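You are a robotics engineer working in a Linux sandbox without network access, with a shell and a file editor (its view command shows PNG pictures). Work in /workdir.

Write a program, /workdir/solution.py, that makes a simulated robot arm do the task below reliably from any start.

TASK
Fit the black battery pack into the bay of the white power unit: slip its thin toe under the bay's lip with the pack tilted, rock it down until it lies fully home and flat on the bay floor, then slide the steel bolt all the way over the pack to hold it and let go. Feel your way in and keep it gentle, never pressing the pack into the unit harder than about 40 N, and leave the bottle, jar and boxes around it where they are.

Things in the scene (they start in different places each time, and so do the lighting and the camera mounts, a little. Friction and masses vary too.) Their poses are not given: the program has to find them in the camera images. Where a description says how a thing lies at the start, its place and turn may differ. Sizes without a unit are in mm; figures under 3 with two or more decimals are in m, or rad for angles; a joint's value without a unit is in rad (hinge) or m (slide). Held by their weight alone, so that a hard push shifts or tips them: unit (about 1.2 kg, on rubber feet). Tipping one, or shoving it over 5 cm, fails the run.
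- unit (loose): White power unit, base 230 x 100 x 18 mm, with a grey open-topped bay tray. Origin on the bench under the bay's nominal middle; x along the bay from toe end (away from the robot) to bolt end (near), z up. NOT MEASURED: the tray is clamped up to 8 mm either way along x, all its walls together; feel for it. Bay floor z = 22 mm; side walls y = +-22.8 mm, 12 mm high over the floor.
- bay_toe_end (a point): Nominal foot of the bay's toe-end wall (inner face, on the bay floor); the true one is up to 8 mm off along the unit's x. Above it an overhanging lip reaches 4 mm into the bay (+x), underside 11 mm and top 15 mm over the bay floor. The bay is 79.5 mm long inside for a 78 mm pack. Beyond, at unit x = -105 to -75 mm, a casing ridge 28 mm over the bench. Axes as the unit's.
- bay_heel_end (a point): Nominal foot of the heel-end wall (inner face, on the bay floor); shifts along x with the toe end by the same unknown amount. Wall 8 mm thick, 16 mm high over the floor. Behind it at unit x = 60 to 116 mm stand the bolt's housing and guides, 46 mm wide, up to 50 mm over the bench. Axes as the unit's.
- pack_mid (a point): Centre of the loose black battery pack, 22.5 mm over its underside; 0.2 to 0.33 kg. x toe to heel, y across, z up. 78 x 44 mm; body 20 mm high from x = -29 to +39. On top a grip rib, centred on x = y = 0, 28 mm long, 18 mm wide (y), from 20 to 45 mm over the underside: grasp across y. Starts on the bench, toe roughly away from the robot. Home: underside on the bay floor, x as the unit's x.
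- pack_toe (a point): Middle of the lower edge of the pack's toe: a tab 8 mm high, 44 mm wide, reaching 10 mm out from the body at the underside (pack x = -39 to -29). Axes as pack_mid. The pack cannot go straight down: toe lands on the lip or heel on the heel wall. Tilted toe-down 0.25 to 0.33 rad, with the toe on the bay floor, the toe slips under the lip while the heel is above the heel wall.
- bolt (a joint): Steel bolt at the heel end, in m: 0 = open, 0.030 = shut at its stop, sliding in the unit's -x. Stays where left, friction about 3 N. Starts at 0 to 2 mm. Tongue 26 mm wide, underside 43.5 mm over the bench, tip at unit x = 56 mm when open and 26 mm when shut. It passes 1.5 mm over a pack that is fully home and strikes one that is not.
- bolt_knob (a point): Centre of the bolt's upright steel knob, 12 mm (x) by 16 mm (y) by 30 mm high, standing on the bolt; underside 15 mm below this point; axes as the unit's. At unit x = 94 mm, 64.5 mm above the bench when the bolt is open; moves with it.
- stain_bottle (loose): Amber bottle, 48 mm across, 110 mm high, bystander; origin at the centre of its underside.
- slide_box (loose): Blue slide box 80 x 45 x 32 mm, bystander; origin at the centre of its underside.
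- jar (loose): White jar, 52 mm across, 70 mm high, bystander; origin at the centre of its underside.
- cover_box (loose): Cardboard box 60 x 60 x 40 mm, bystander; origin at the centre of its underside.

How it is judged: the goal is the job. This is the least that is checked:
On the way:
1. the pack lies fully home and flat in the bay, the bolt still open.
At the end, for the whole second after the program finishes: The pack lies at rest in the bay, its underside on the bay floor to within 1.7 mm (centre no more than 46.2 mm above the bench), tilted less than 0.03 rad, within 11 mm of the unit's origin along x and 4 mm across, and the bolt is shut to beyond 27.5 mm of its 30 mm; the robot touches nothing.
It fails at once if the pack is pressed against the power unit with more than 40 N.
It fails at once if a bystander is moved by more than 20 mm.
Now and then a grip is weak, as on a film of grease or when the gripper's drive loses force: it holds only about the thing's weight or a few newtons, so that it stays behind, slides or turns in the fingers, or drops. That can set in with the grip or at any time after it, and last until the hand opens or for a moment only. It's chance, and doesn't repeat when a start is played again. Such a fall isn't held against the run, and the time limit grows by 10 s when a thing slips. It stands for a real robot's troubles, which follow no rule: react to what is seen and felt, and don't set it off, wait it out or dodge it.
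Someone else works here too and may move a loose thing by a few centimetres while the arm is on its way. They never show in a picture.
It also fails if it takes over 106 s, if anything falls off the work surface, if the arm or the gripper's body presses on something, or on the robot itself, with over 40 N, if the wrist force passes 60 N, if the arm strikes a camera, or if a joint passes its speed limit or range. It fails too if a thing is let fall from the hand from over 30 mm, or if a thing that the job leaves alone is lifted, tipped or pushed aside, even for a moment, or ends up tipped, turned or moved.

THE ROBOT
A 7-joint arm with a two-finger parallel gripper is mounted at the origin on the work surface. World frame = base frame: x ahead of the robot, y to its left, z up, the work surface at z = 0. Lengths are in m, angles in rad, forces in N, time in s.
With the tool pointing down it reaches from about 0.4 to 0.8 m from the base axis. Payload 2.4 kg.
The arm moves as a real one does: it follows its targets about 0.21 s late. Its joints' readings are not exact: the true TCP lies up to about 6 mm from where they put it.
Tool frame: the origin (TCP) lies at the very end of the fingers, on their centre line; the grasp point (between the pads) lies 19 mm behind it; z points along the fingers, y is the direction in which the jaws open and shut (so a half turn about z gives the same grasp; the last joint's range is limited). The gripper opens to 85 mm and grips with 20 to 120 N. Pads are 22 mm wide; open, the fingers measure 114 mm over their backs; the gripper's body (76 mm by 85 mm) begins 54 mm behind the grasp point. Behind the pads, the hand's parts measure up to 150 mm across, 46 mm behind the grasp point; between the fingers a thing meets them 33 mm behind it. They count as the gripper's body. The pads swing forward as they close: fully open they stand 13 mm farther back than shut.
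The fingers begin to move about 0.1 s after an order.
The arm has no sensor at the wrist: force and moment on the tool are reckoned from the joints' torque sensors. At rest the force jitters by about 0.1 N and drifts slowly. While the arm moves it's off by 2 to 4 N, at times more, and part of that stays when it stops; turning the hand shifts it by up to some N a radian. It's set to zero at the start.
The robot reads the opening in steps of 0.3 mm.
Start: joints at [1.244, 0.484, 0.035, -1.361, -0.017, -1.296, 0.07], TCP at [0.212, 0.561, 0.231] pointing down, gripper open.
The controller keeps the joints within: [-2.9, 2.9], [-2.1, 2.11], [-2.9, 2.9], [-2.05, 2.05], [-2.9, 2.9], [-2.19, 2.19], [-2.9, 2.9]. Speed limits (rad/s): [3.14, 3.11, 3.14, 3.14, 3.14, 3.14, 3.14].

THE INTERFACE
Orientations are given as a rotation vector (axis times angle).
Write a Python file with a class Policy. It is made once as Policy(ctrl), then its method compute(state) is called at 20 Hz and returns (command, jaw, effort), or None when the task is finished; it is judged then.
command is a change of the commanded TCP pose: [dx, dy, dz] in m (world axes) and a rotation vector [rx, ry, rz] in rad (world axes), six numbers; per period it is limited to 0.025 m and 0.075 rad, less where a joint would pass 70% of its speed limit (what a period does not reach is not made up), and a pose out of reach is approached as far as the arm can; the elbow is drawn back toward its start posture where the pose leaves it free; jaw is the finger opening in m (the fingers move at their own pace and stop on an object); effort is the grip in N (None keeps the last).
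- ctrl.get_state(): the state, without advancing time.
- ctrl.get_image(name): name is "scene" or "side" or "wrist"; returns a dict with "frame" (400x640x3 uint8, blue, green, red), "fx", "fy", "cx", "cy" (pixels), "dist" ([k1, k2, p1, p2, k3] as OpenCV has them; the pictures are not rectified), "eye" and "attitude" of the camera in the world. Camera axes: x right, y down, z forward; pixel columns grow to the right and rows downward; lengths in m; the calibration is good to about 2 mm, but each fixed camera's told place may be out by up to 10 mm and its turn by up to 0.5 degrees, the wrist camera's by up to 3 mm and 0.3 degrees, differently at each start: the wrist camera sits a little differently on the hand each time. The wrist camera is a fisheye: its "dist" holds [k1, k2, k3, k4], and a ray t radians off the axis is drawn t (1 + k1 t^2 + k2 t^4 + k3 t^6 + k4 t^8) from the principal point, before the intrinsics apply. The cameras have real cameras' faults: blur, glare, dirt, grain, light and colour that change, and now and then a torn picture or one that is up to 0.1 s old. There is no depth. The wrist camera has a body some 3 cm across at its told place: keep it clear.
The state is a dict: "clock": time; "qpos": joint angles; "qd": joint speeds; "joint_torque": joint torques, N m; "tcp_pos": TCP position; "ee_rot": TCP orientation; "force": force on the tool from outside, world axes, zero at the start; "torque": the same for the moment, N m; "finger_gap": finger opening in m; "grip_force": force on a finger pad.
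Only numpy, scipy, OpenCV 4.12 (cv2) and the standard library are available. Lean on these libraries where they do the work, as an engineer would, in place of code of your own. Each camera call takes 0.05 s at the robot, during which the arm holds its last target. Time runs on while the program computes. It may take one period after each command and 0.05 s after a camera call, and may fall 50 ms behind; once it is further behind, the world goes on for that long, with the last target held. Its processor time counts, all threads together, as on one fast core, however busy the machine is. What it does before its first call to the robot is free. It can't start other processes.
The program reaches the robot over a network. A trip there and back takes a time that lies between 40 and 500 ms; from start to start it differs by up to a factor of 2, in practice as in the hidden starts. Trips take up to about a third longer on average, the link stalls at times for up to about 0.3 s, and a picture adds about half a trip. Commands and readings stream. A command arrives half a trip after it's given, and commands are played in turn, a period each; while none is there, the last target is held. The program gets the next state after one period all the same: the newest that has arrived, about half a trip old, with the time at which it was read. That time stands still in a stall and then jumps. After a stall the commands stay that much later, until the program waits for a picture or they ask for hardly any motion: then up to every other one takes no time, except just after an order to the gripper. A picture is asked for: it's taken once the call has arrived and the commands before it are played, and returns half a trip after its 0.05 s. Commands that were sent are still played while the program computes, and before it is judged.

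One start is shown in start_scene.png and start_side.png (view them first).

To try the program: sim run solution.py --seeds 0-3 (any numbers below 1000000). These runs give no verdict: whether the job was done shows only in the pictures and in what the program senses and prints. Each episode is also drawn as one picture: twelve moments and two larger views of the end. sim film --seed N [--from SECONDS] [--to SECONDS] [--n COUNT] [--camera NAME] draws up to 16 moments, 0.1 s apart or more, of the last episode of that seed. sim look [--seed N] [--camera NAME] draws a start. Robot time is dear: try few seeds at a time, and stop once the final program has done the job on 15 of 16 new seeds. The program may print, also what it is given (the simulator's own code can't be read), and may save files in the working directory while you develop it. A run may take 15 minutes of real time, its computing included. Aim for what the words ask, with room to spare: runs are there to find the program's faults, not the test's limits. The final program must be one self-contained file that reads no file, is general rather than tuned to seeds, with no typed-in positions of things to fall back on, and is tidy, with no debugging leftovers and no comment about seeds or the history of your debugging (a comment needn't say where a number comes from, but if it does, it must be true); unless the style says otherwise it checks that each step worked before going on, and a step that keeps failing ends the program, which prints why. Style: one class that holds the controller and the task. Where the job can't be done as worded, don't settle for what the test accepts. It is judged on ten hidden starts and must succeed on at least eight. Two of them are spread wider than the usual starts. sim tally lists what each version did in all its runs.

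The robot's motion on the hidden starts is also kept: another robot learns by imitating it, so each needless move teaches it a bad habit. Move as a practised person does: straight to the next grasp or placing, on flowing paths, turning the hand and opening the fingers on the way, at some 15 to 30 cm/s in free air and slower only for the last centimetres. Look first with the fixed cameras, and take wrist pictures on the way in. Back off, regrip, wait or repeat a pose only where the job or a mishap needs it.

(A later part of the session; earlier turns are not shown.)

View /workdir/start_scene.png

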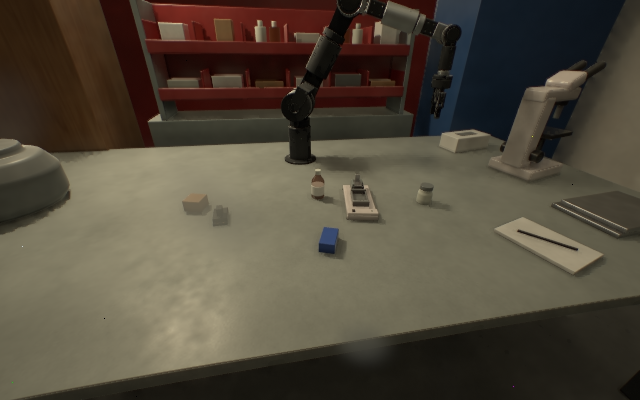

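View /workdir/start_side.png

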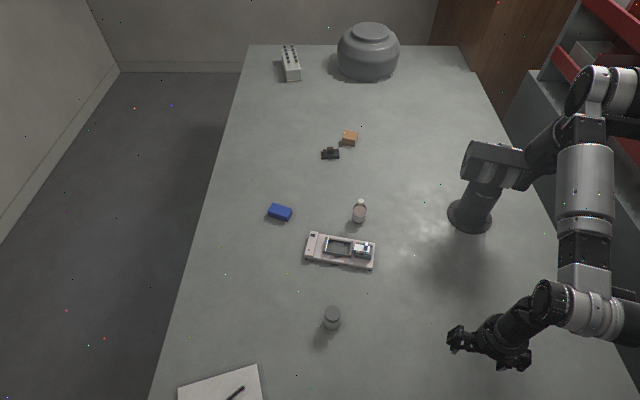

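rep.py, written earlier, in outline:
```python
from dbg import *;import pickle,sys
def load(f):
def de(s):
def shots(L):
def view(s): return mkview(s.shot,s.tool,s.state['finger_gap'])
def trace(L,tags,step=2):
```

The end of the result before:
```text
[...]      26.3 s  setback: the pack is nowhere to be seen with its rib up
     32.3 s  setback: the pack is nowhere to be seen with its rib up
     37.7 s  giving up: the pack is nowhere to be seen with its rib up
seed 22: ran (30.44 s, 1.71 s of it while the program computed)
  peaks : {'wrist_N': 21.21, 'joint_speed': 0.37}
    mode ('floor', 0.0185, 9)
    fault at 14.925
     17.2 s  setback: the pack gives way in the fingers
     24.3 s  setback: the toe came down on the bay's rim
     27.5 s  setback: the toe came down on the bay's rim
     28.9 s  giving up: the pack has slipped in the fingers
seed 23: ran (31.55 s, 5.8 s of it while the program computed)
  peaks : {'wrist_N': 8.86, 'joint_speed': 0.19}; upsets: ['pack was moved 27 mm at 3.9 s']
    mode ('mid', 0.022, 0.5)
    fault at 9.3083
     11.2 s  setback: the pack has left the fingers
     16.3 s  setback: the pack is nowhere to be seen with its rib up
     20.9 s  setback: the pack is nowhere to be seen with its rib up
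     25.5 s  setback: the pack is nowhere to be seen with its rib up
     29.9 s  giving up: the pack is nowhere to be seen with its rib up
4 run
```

```bash
cd /workdir && grep picture out.txt; python3 rep.py s data/s20.pkl data/s22.pkl | cut -c1-140 | grep -v -E "survey|approach"
```

```bash
cd /workdir && cat > raw.py <<'E'
from rep import *
fs=[]
for a in sys.argv[1:]:
    f,t0,t1=a.split(':')
    for s in shots(load('data/s%s.pkl'%f)):
        if float(t0)<=s.state['clock']<=float(t1): fs.append(label(s.shot['frame'].copy(),'%s %s %.1f'%(f,s.tag,s.state['clock'])))
cv2.imwrite('m.png',tile(fs,3))
E
python3 raw.py 21:11:18 23:11:16.3
```

View /workdir/m.png

```text
seed 20 drawn, picture: /workdir/pics/film_37_20.png
seed 21 drawn, picture: /workdir/pics/film_37_21.png
seed 22 drawn, picture: /workdir/pics/film_37_22.png
seed 23 drawn, picture: /workdir/pics/film_37_23.png
data/s20.pkl
  5.7 grasp P sup 0.83 [496.4 139.2  -2. ] rpy [   -0.9     0.9 -2544.3]
  9.7 carry held 0.83 [ 0.4  0.6 26.8  0.1  2.2  0. ]
  9.7 carry U sup 0.86 [ 574.2 -154.2   -3.3] rpy [  -6.4   -0.9 3138.6] tray 0.1 bolt 0.0
  11.3 insert held 0.65 [ 0.5  0.9 26.4 -0.   4.2 -1.8]
  11.3 insert U sup 0.92 [ 573.8 -153.4   -3.8] rpy [   -1.2     3.  -3126. ] tray 0.4 bolt 0.0
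  12.4 insert FAULT ('hover', 0.022, 0.5)
  13.4 insert feel True [  8.7   0.1   8.4 308.9]
  13.4 insert ## setback: the toe came down on the bay's rim
  14.8 insert held 0.53 [ 4.6  1.6 27.5  0.2  1.6 -2.3]
  14.8 insert U sup 0.90 [ 573.9 -153.4   -3.5] rpy [   -1.5     2.7 -3125.9] tray 0.6 bolt 0.0
  17.2 insert feel True [  8.5   0.4   6.5 308.3]
  17.2 insert ## setback: the toe came down on the bay's rim
  18.7 insert held 0.68 [  5.    0.6  36.4   0.3 133.1  -2.3]
  18.7 insert U sup 0.93 [ 574.  -153.5   -3.6] rpy [   -1.9     3.  -3125.7] tray 0.5 bolt 0.0
  18.7 insert ## setback: the pack has slipped in the fingers
  21.7 set_down feel True [  9.1   0.1   2.2 309.8]
  23.9 retrieve U sup 0.82 [ 574.4 -153.3   -2.8] rpy [   -1.7    -2.3 -3123.2] tray -0.1 bolt 0.0
  23.9 retrieve P sup 0.29 [ 565.8 -154.4   -0.4] rpy [ 0.   0.4 17.9]
  23.9 retrieve P sup 0.34 [ 565.9 -154.4   -0.6] rpy [   -0.1    -0.5 -3123.5]
  23.9 retrieve P sup 0.31 [ 577.5 -154.1   29.5] rpy [-0.4 22.8 17.7]
  23.9 retrieve P sup 0.40 [ 578.4 -154.1   31.4] rpy [    0.3    58.4 -3122.9]
  23.9 retrieve P sup 0.55 [ 575.9 -153.9   44.6] rpy [   0.6 -261.1   11.8]
  23.9 retrieve P sup 0.62 [ 571.2 -153.9   37.4] rpy [   -1.4  -248.6 -3127.3]
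  23.9 retrieve P sup 0.59 [ 568.6 -154.    37.2] rpy [ -1.2 316.5   7.7]
  23.9 retrieve P sup 0.43 [ 581.2 -153.8   45.5] rpy [   -2.7   101.2 -3131.7]
  23.9 retrieve P sup 0.59 [ 569.6 -154.    44.5] rpy [  0.6 -82.5  12.4]
  23.9 retrieve P sup 0.41 [ 567.2 -154.1   45.2] rpy [   -0.1    51.9 -3126.8]
  25.8 grasp P sup 0.59 [ 577.3 -154.4   36.6] rpy [   -5.6  -160.7 -3110.4]
  28.7 insert ## giving up: the pack has left the fingers
data/s22.pkl
  5.9 grasp P sup 0.78 [532.1  71.4  -1.9] rpy [   -0.2     0.4 -2720. ]
  9.4 carry held 0.84 [-1.   1.1 27.5  0.5  2.2 -0.9]
  9.4 carry U sup 0.72 [619.9 -94.3  -3.3] rpy [   -3.7     0.7 -3070.5] tray 2.5 bolt -0.0
  11.1 insert held 0.69 [ 0.8  1.3 27.9  2.   9.5 -3.6]
  11.1 insert U sup 0.91 [617.1 -93.6  -4. ] rpy [    0.7     3.  -3046.9] tray 1.8 bolt -0.0
  13.9 insert feel True [  9.    0.1   2.5 309.6]
  14.9 insert FAULT ('floor', 0.0185, 9)
  17.2 insert feel False [ -2.7  -0.    3.8 308.9]
  17.2 insert ## setback: the pack gives way in the fingers
  19.2 retrieve U sup 0.82 [618.7 -93.3  -4.4] rpy [   -3.2    -2.5 -3042.2] tray 2.2 bolt 0.0
  19.2 retrieve P sup 0.43 [606.4 -90.5  -0.3] rpy [   -0.3    -0.2 -3034.1]
  19.2 retrieve P sup 0.43 [606.4 -90.5  -0.3] rpy [   -0.3    -0.2 -3034.1]
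  19.2 retrieve P sup 0.84 [619.6 -93.9  24.7] rpy [   -0.9    32.9 -3043.2]
  19.2 retrieve P sup 0.76 [613.8 -94.6  26.4] rpy [   0.7 -152.3   95.8]
  19.2 retrieve P sup 0.62 [614.1 -95.8  33.1] rpy [  -10.6  -214.3 -2999.8]
  19.2 retrieve P sup 0.76 [613.8 -94.6  26.5] rpy [   0.9 -153.3   95.7]
  19.2 retrieve P sup 0.50 [625.6 -95.5  38.5] rpy [   -2.2   227.4 -3056.6]
  19.2 retrieve P sup 0.48 [614.9 -96.4  37.1] rpy [  5.  167.1 122.8]
  19.2 retrieve P sup 0.56 [621.2 -96.   38.4] rpy [   -0.4   -33.  -3035.9]
  19.2 retrieve P sup 0.75 [613.9 -94.6  26.7] rpy [   3.2 -152.3   96.1]
  21.1 grasp P sup 0.65 [619.8 -93.8  24.7] rpy [   -2.     57.8 -3047.8]
  24.1 insert held 0.68 [-0.   2.2 27.   0.4  5.5 -0.1]
  24.1 insert U sup 0.92 [613.1 -94.2  -3.9] rpy [    0.4     2.1 -3051. ] tray 1.9 bolt 0.0
  24.3 insert feel True [  3.7   0.4  22.2 300.9]
  24.3 insert ## setback: the toe came down on the bay's rim
  25.4 insert held 0.58 [-0.5  2.5 27.7  0.7  3.9 -1.1]
  25.4 insert U sup 0.89 [613.1 -94.2  -3.9] rpy [    0.2     2.6 -3051. ] tray 1.9 bolt 0.0
  27.5 insert feel True [  9.1   0.8   7.3 309.6]
  27.5 insert ## setback: the toe came down on the bay's rim
  28.9 insert held 0.70 [-2.1  0.8 36.6  0.2 53.1 -0.4]
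  28.9 insert U sup 0.93 [613.  -93.7  -3.9] rpy [    0.2     2.9 -3050.2] tray 1.9 bolt 0.0
  28.9 insert ## giving up: the pack has slipped in the fingers
```

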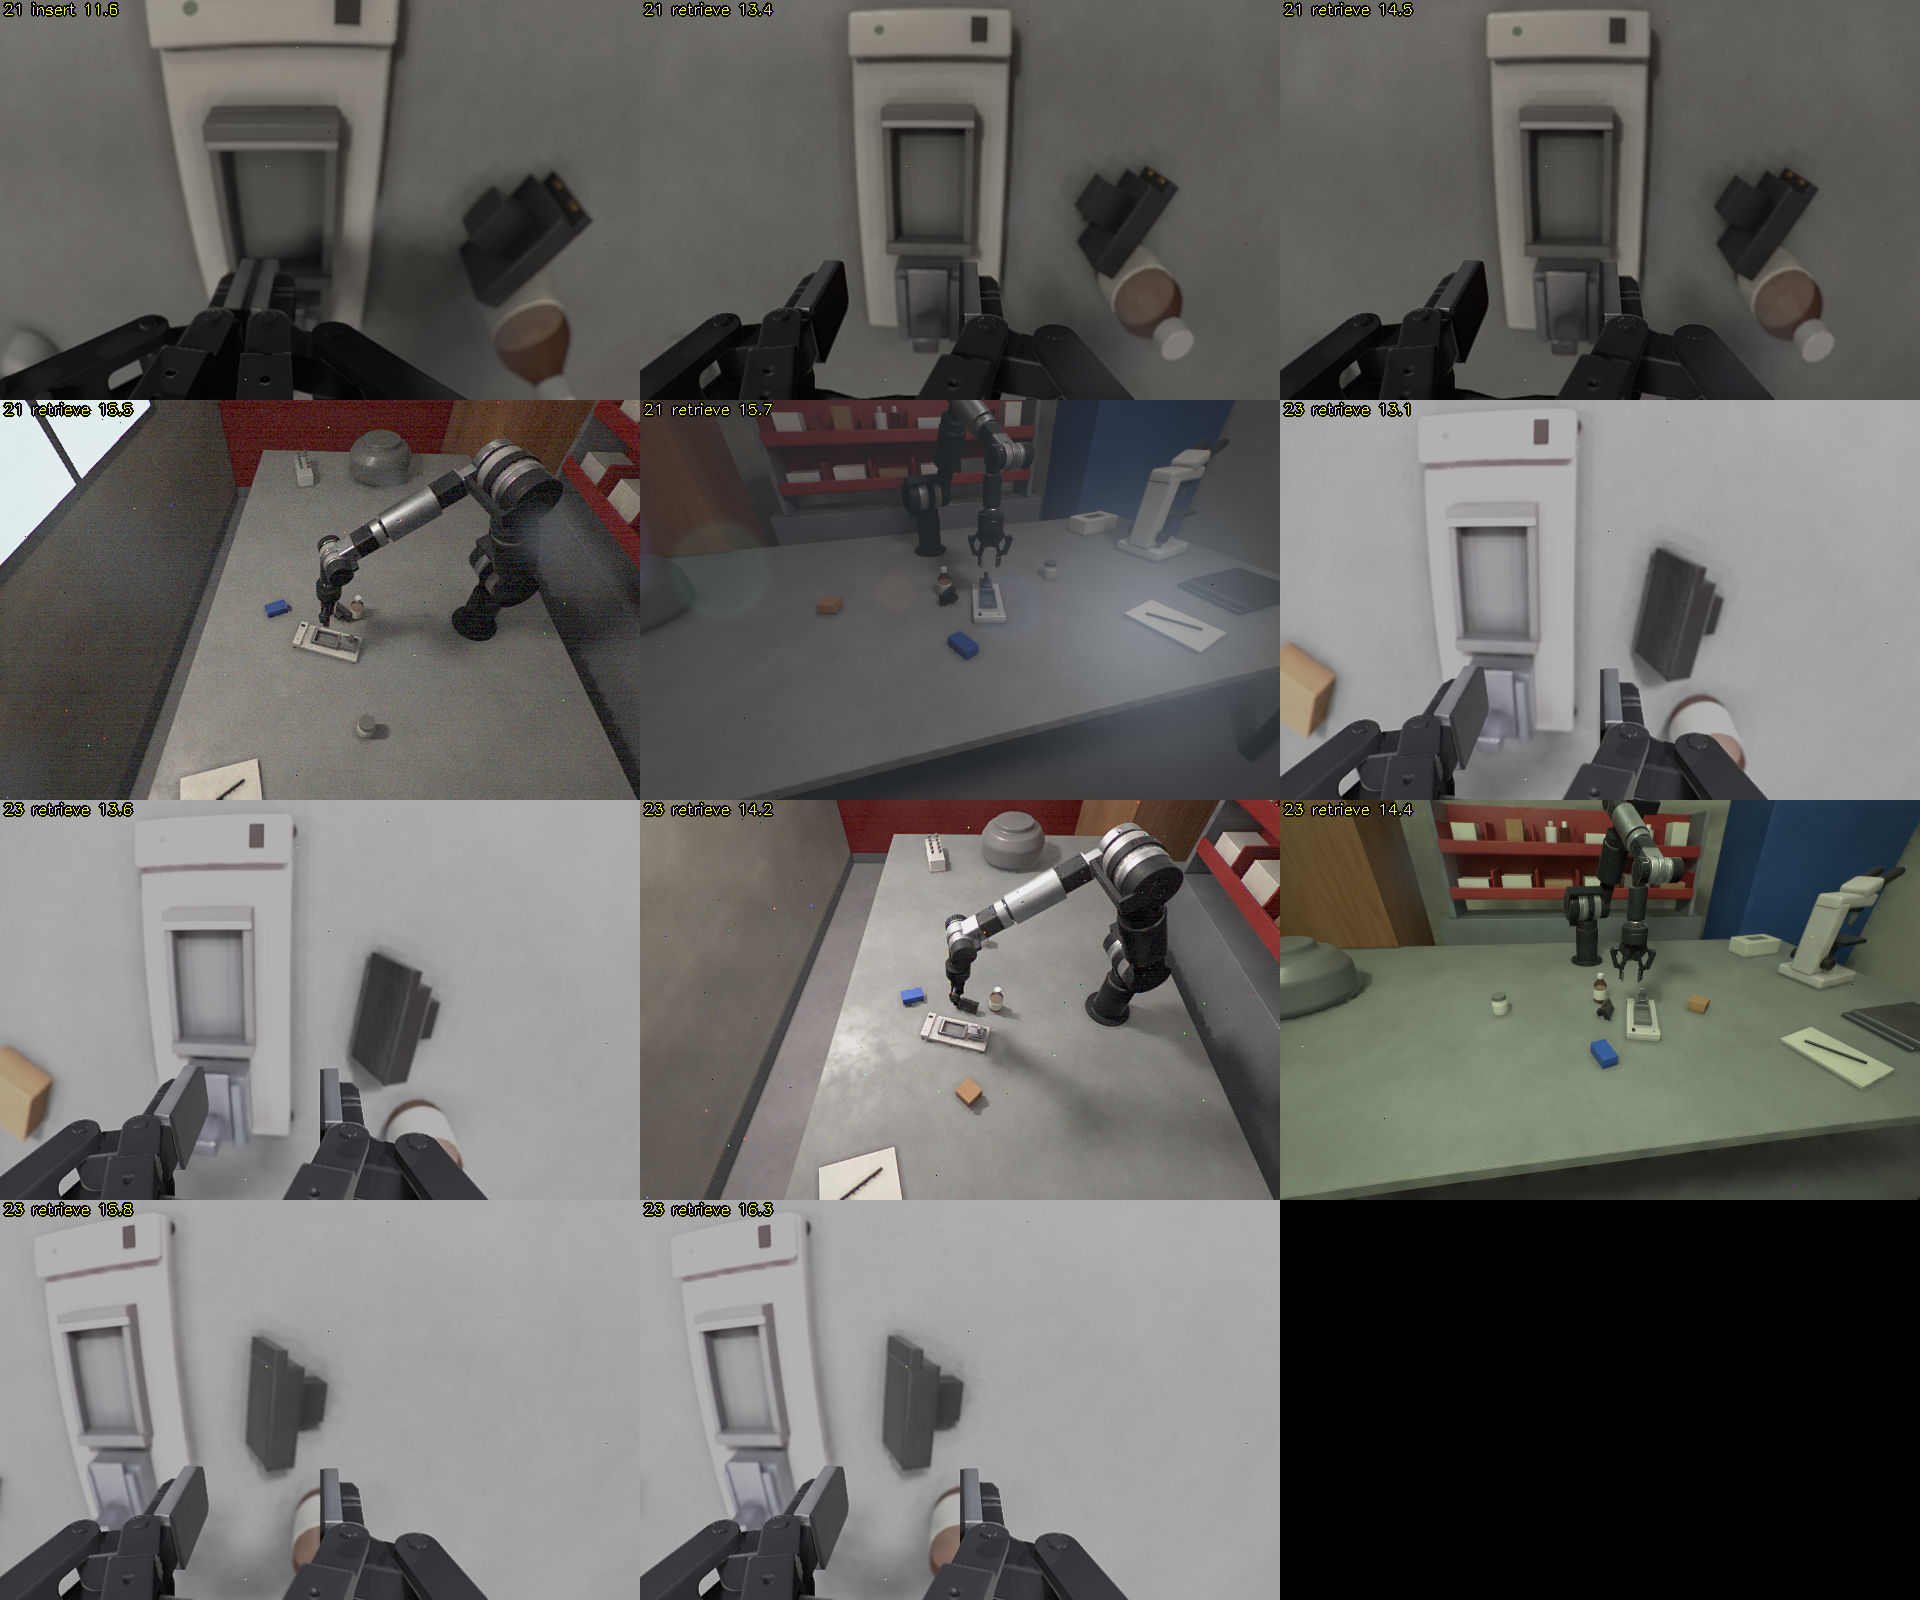

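```bash
cd /workdir && python3 raw.py 20:11:29 22:19:29; python3 rep.py t data/s20.pkl insert,back_out,set_down,grasp 3 | sed -n '25,200p' | awk '{print}' | cut -c1-110 | sed -n 1,130p
```

View /workdir/m.png

View /workdir/pics/film_37_22.png

```text
insert 12.24 [17.5 -9.1 10.2 31. ] [17.4 -8.8 14.9 30.9] [-2.3  3.1 -4.8] 15.7 98
insert 12.39 [17.5 -9.1  8.7 31. ] [17.5 -9.  13.5 30.9] [-2.2  3.  -4.7] 15.7 98
insert 12.54 [17.5 -9.1  7.2 31. ] [17.4 -9.1 12.2 30.9] [-1.8  2.7 -5.4] 15.7 98
insert 12.68 [17.5 -9.1  5.7 31. ] [17.3 -9.  11.1 30.9] [-2.4  2.5 -5. ] 15.7 98
insert 12.84 [17.5 -9.1  4.2 31. ] [17.3 -8.9 10.  30.8] [-2.7  2.5 -2.7] 22.0 0
insert 12.98 [17.5 -9.1  2.7 31. ] [17.3 -9.   8.4 30.8] [-2.2  2.7 -3.2] 22.0 0
insert 13.12 [17.5 -9.1  1.2 31. ] [17.4 -9.1  6.7 30.9] [-1.5  2.  -2.5] 22.0 0
insert 13.27 [17.5 -9.1 -0.3 31. ] [17.4 -9.1  5.3 30.9] [-2.4  2.  -2.4] 22.0 0
back_out 13.42 [17.5 -9.1 -1.  31. ] [17.3 -9.   4.6 30.9] [-2.2 -0.4 13.2] 14.9 98
back_out 13.57 [17.5 -9.   1.  31. ] [17.2 -8.9  4.5 31. ] [-0.3 -1.6 20.2] 14.9 99
back_out 13.73 [17.5 -9.   6.4 31. ] [17.2 -8.9  4.4 31. ] [ 0.1 -2.4 29.8] 14.9 100
back_out 13.89 [17.5 -9.  12.4 31. ] [17.2 -8.9  4.4 31. ] [ 0.3 -2.4 28.7] 14.9 100
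back_out 14.03 [17.5 -9.  17.1 31. ] [17.2 -8.9  4.6 31. ] [ 0.4 -0.8 16.5] 14.9 99
insert 14.19 [17.5 -9.1 18.2 31. ] [17.1 -9.2  5.3 30.8] [-3.   2.  -5.8] 14.9 98
insert 14.33 [17.5 -9.1 18.2 31. ] [18.8 -9.3  9.5 31.2] [-3.   1.7 -5.2] 14.9 98
insert 14.49 [14.1 -8.5 15.8 31.2] [14.5 -8.6 13.2 31.3] [-3.6  2.1 -4.7] 14.9 98
insert 15.14 [15.2 -8.7 15.1 31.2] [13.9 -8.5 16.5 31.2] [-2.9  2.4 -5.1] 14.9 98
insert 15.28 [16.9 -8.9 13.9 31.1] [13.9 -8.5 16.6 31.1] [-2.9  2.5 -5. ] 14.9 98
insert 15.44 [17.7 -9.  12.5 31. ] [13.7 -8.4 17.1 31.1] [-2.6  2.3 -5. ] 14.9 98
insert 15.59 [17.7 -9.  11.  31. ] [14.9 -8.6 16.1 31. ] [-2.2  2.2 -4.8] 14.9 98
insert 15.68 [17.7 -9.   9.5 31. ] [16.  -8.8 15.3 31. ] [-2.9  1.9 -5. ] 14.9 98
insert 15.89 [17.7 -9.   8.  31. ] [17.2 -8.8 13.5 30.9] [-3.2  2.9 -3.9] 14.9 98
insert 16.04 [17.7 -9.   6.5 31. ] [17.3 -8.7 12.5 30.8] [-3.7  2.9 -3.8] 14.9 98
insert 16.18 [17.7 -9.   6.  31. ] [17.1 -8.7 11.8 30.7] [-3.8  2.7 -4.2] 14.9 98
insert 16.34 [17.7 -9.   4.5 31. ] [17.3 -8.7  9.7 30.8] [-3.4  3.9 -4.8] 14.9 98
insert 16.48 [17.7 -9.   3.  31. ] [17.5 -8.7  8.1 30.9] [-3.1  4.3 -4.1] 14.9 98
insert 16.61 [17.7 -9.   1.5 31. ] [17.5 -8.7  7.1 30.9] [-2.9  4.8 -3.8] 14.9 98
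insert 16.77 [17.7 -9.   0.  31. ] [17.6 -8.7  5.6 30.9] [-3.8  4.7 -4.6] 14.9 98
insert 16.94 [17.7 -9.  -1.5 31. ] [17.6 -8.7  4.  30.9] [-3.5  5.7 -5. ] 14.9 98
insert 17.07 [17.7 -9.  -2.5 31. ] [17.3 -8.7  3.3 30.8] [-4.2  5.   1.1] 14.9 99
back_out 17.23 [17.6 -8.9 -2.  31. ] [17.2 -8.7  3.  30.8] [-4.2  4.3 10. ] 14.9 100
back_out 17.39 [17.6 -8.7  1.  31. ] [17.2 -8.6  2.8 30.9] [-3.7  3.4 18.2] 14.9 101
back_out 17.52 [17.7 -8.6  6.6 31. ] [17.1 -8.6  2.8 30.9] [-2.9  3.  20.1] 14.9 101
back_out 17.67 [17.7 -8.6 12.6 31. ] [17.1 -8.6  2.8 30.9] [-2.6  2.5 21.4] 14.9 101
back_out 17.81 [17.7 -8.9 17.3 31. ] [17.1 -8.6  3.  30.9] [-3.4  4.2  4.1] 14.9 99
back_out 17.97 [17.7 -9.  18.5 31. ] [18.2 -8.7  5.1 31.1] [-3.9  5.6 -5.8] 14.9 98
insert 18.12 [17.7 -9.  18.5 31. ] [18.9 -8.8 11.6 31.2] [-2.9  4.5 -5.8] 14.9 98
insert 18.27 [17.7 -9.  18.5 31. ] [17.8 -9.4 16.5 31. ] [-3.1  2.9 -4.4] 14.9 98
set_down 18.90 [18.5 -9.8 15.4 20.1] [ 18.7 -10.3  15.4  17.7] [-3.3  2.2 -4.8] 14.9 98
set_down 19.04 [18.  -9.4 16.8 25.5] [ 18.7 -10.3  15.5  17.8] [-3.5  2.  -4.9] 14.9 98
set_down 19.20 [17.5 -9.1 17.7 29.9] [ 18.4 -10.   17.5  18.5] [-3.9  1.4 -5. ] 14.9 98
set_down 19.30 [17.5 -9.  16.5 31. ] [18.2 -9.8 18.  20.4] [-3.1  1.4 -5. ] 14.9 98
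set_down 19.50 [17.5 -9.  14.7 31. ] [16.8 -9.6 18.4 25.9] [-2.4  1.6 -5.8] 14.9 98
set_down 19.62 [17.5 -9.  12.9 31. ] [16.3 -9.5 18.  28.5] [-3.1  1.6 -5.6] 14.9 98
set_down 19.77 [17.5 -9.  11.1 31. ] [16.9 -9.3 16.9 30.2] [-3.8  2.1 -6.3] 14.9 98
set_down 19.93 [17.5 -9.   9.9 31. ] [17.3 -9.1 15.8 30.7] [-3.3  2.1 -5.6] 14.9 98
set_down 20.09 [17.5 -9.   8.7 31. ] [17.6 -9.1 14.2 30.9] [-2.8  1.6 -5.2] 14.9 98
set_down 20.23 [17.5 -9.   6.9 31. ] [17.4 -9.  12.6 30.9] [-2.6  1.9 -5.9] 14.9 98
set_down 20.40 [17.5 -9.   5.1 31. ] [16.8 -8.9 11.1 30.8] [-2.9  2.  -5.2] 14.9 98
set_down 20.54 [17.5 -9.   3.9 31. ] [16.8 -8.9  9.7 30.8] [-3.3  2.6 -4.8] 14.9 98
set_down 20.69 [17.5 -9.   2.1 31. ] [17.1 -9.   7.9 30.9] [-2.5  3.5 -5.4] 14.9 98
set_down 20.84 [17.5 -9.   0.3 31. ] [17.2 -9.   6.1 30.9] [-3.   2.7 -5.8] 14.9 98
set_down 20.98 [17.5 -9.  -1.5 31. ] [17.3 -9.1  4.5 30.9] [-3.2  2.4 -5.7] 14.9 98
set_down 21.14 [17.5 -9.  -3.  31. ] [17.3 -9.1  2.7 30.9] [-3.8  2.  -5.6] 14.9 98
set_down 21.25 [17.5 -9.  -3.6 31. ] [17.3 -9.1  1.5 30.9] [-3.6  2.3 -6.2] 14.9 98
set_down 21.44 [17.5 -9.  -3.6 31. ] [17.3 -9.1 -0.8 30.9] [-2.3  1.9 -6.1] 14.9 98
set_down 21.58 [17.5 -9.  -3.6 31. ] [17.5 -9.  -1.3 31. ] [-1.7  1.4 -0.4] 14.9 99
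grasp 24.73 [  9.6  -9.1  80.8 -10.3] [ 10.9  -9.1  87.5 -13.4] [-2.7  2.5 -1.6] 44.0 0
grasp 24.88 [ 6.1 -9.  66.3 -3.1] [ 10.9  -9.1  87.5 -13.4] [-2.6  2.5 -1.5] 44.0 0
grasp 25.05 [ 2.5 -8.9 49.9  5.2] [ 11.6  -8.7  86.4 -12.5] [-1.7  2.7 -1.4] 44.0 0
grasp 25.18 [ 0.3 -8.9 39.5 10.5] [ 9.7 -7.  80.1 -9.1] [-2.8  1.8  0.4] 44.0 0
grasp 25.34 [-0.2 -8.8 37.5 11.5] [ 5.9 -7.4 65.7 -2.3] [-2.6  3.1 -1.1] 44.0 0
grasp 25.44 [-0.4 -8.9 37.4 10.9] [ 3.5 -7.5 55.7  2.5] [-3.4  2.2 -1.7] 44.0 0
grasp 26.08 [-1.5 -9.  35.   7.2] [-0.3 -8.7 38.9 11.3] [-2.9  3.2 -1.9] 44.0 0
grasp 26.27 [-1.7 -9.1 27.6  3.4] [-0.6 -8.8 38.5 11.3] [-2.8  3.4 -1.4] 44.0 0
grasp 26.41 [-0.1 -9.1 16.3  2.8] [ -2.  -10.3  36.3   9.5] [-3.4  2.1 -1.5] 44.0 0
grasp 26.57 [ 1.4 -9.1  7.   2.8] [ -2.4 -11.2  33.1   6.3] [-3.   2.3 -0.6] 44.0 0
grasp 26.70 [ 2.1 -9.1  2.8  2.8] [ -1.8 -11.1  27.2   4.1] [-3.   1.8 -0.2] 44.0 0
grasp 26.83 [ 2.2 -9.1  2.5  2.8] [ -0.9 -10.6  19.4   3. ] [-3.3  2.7 -1.2] 44.0 0
grasp 26.96 [ 2.2 -9.1  2.5  2.8] [ 0.1 -9.8 12.5  2.7] [-1.9  2.5 -1.1] 44.0 0
grasp 27.15 [ 2.2 -9.1  2.5  2.8] [ 1.6 -9.4  5.3  2.7] [-2.7  2.5 -2.1] 44.0 0
grasp 27.29 [ 2.2 -9.1  2.5  2.8] [ 1.8 -9.1  3.9  2.6] [-2.4  2.1 -1.5] 35.7 0
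back_out 27.44 [ 5.9 -8.8  8.8 16.1] [ 5.5 -8.9  9.7 15.9] [-1.7  0.3 10. ] 14.9 101
back_out 27.62 [ 5.8 -8.9 12.4 16. ] [ 5.4 -8.9  9.6 15.9] [-4.1  0.4  7.9] 14.9 99
back_out 27.77 [ 7.  -8.9 17.5 17.9] [ 5.4 -9.   9.4 15.9] [-2.8  0.8 -0.9] 17.5 20
back_out 27.86 [13.  -9.1 19.1 26.2] [ 5.5 -8.9  9.4 15.9] [-3.3 -0.2 -1. ] 17.5 20
back_out 28.06 [16.5 -9.2 19.2 31. ] [ 7.6 -8.6 10.9 16.4] [-3.7  1.8 -3.4] 17.5 18
insert 28.19 [16.5 -9.2 19.2 31. ] [ 9.4 -7.9 17.  18.6] [-3.4  1.4 -2.2] 17.5 12
insert 28.36 [16.5 -9.2 19.2 31. ] [11.6 -8.7 21.2 24.7] [-6.7 -2.9  7.5] 1.0 7
```

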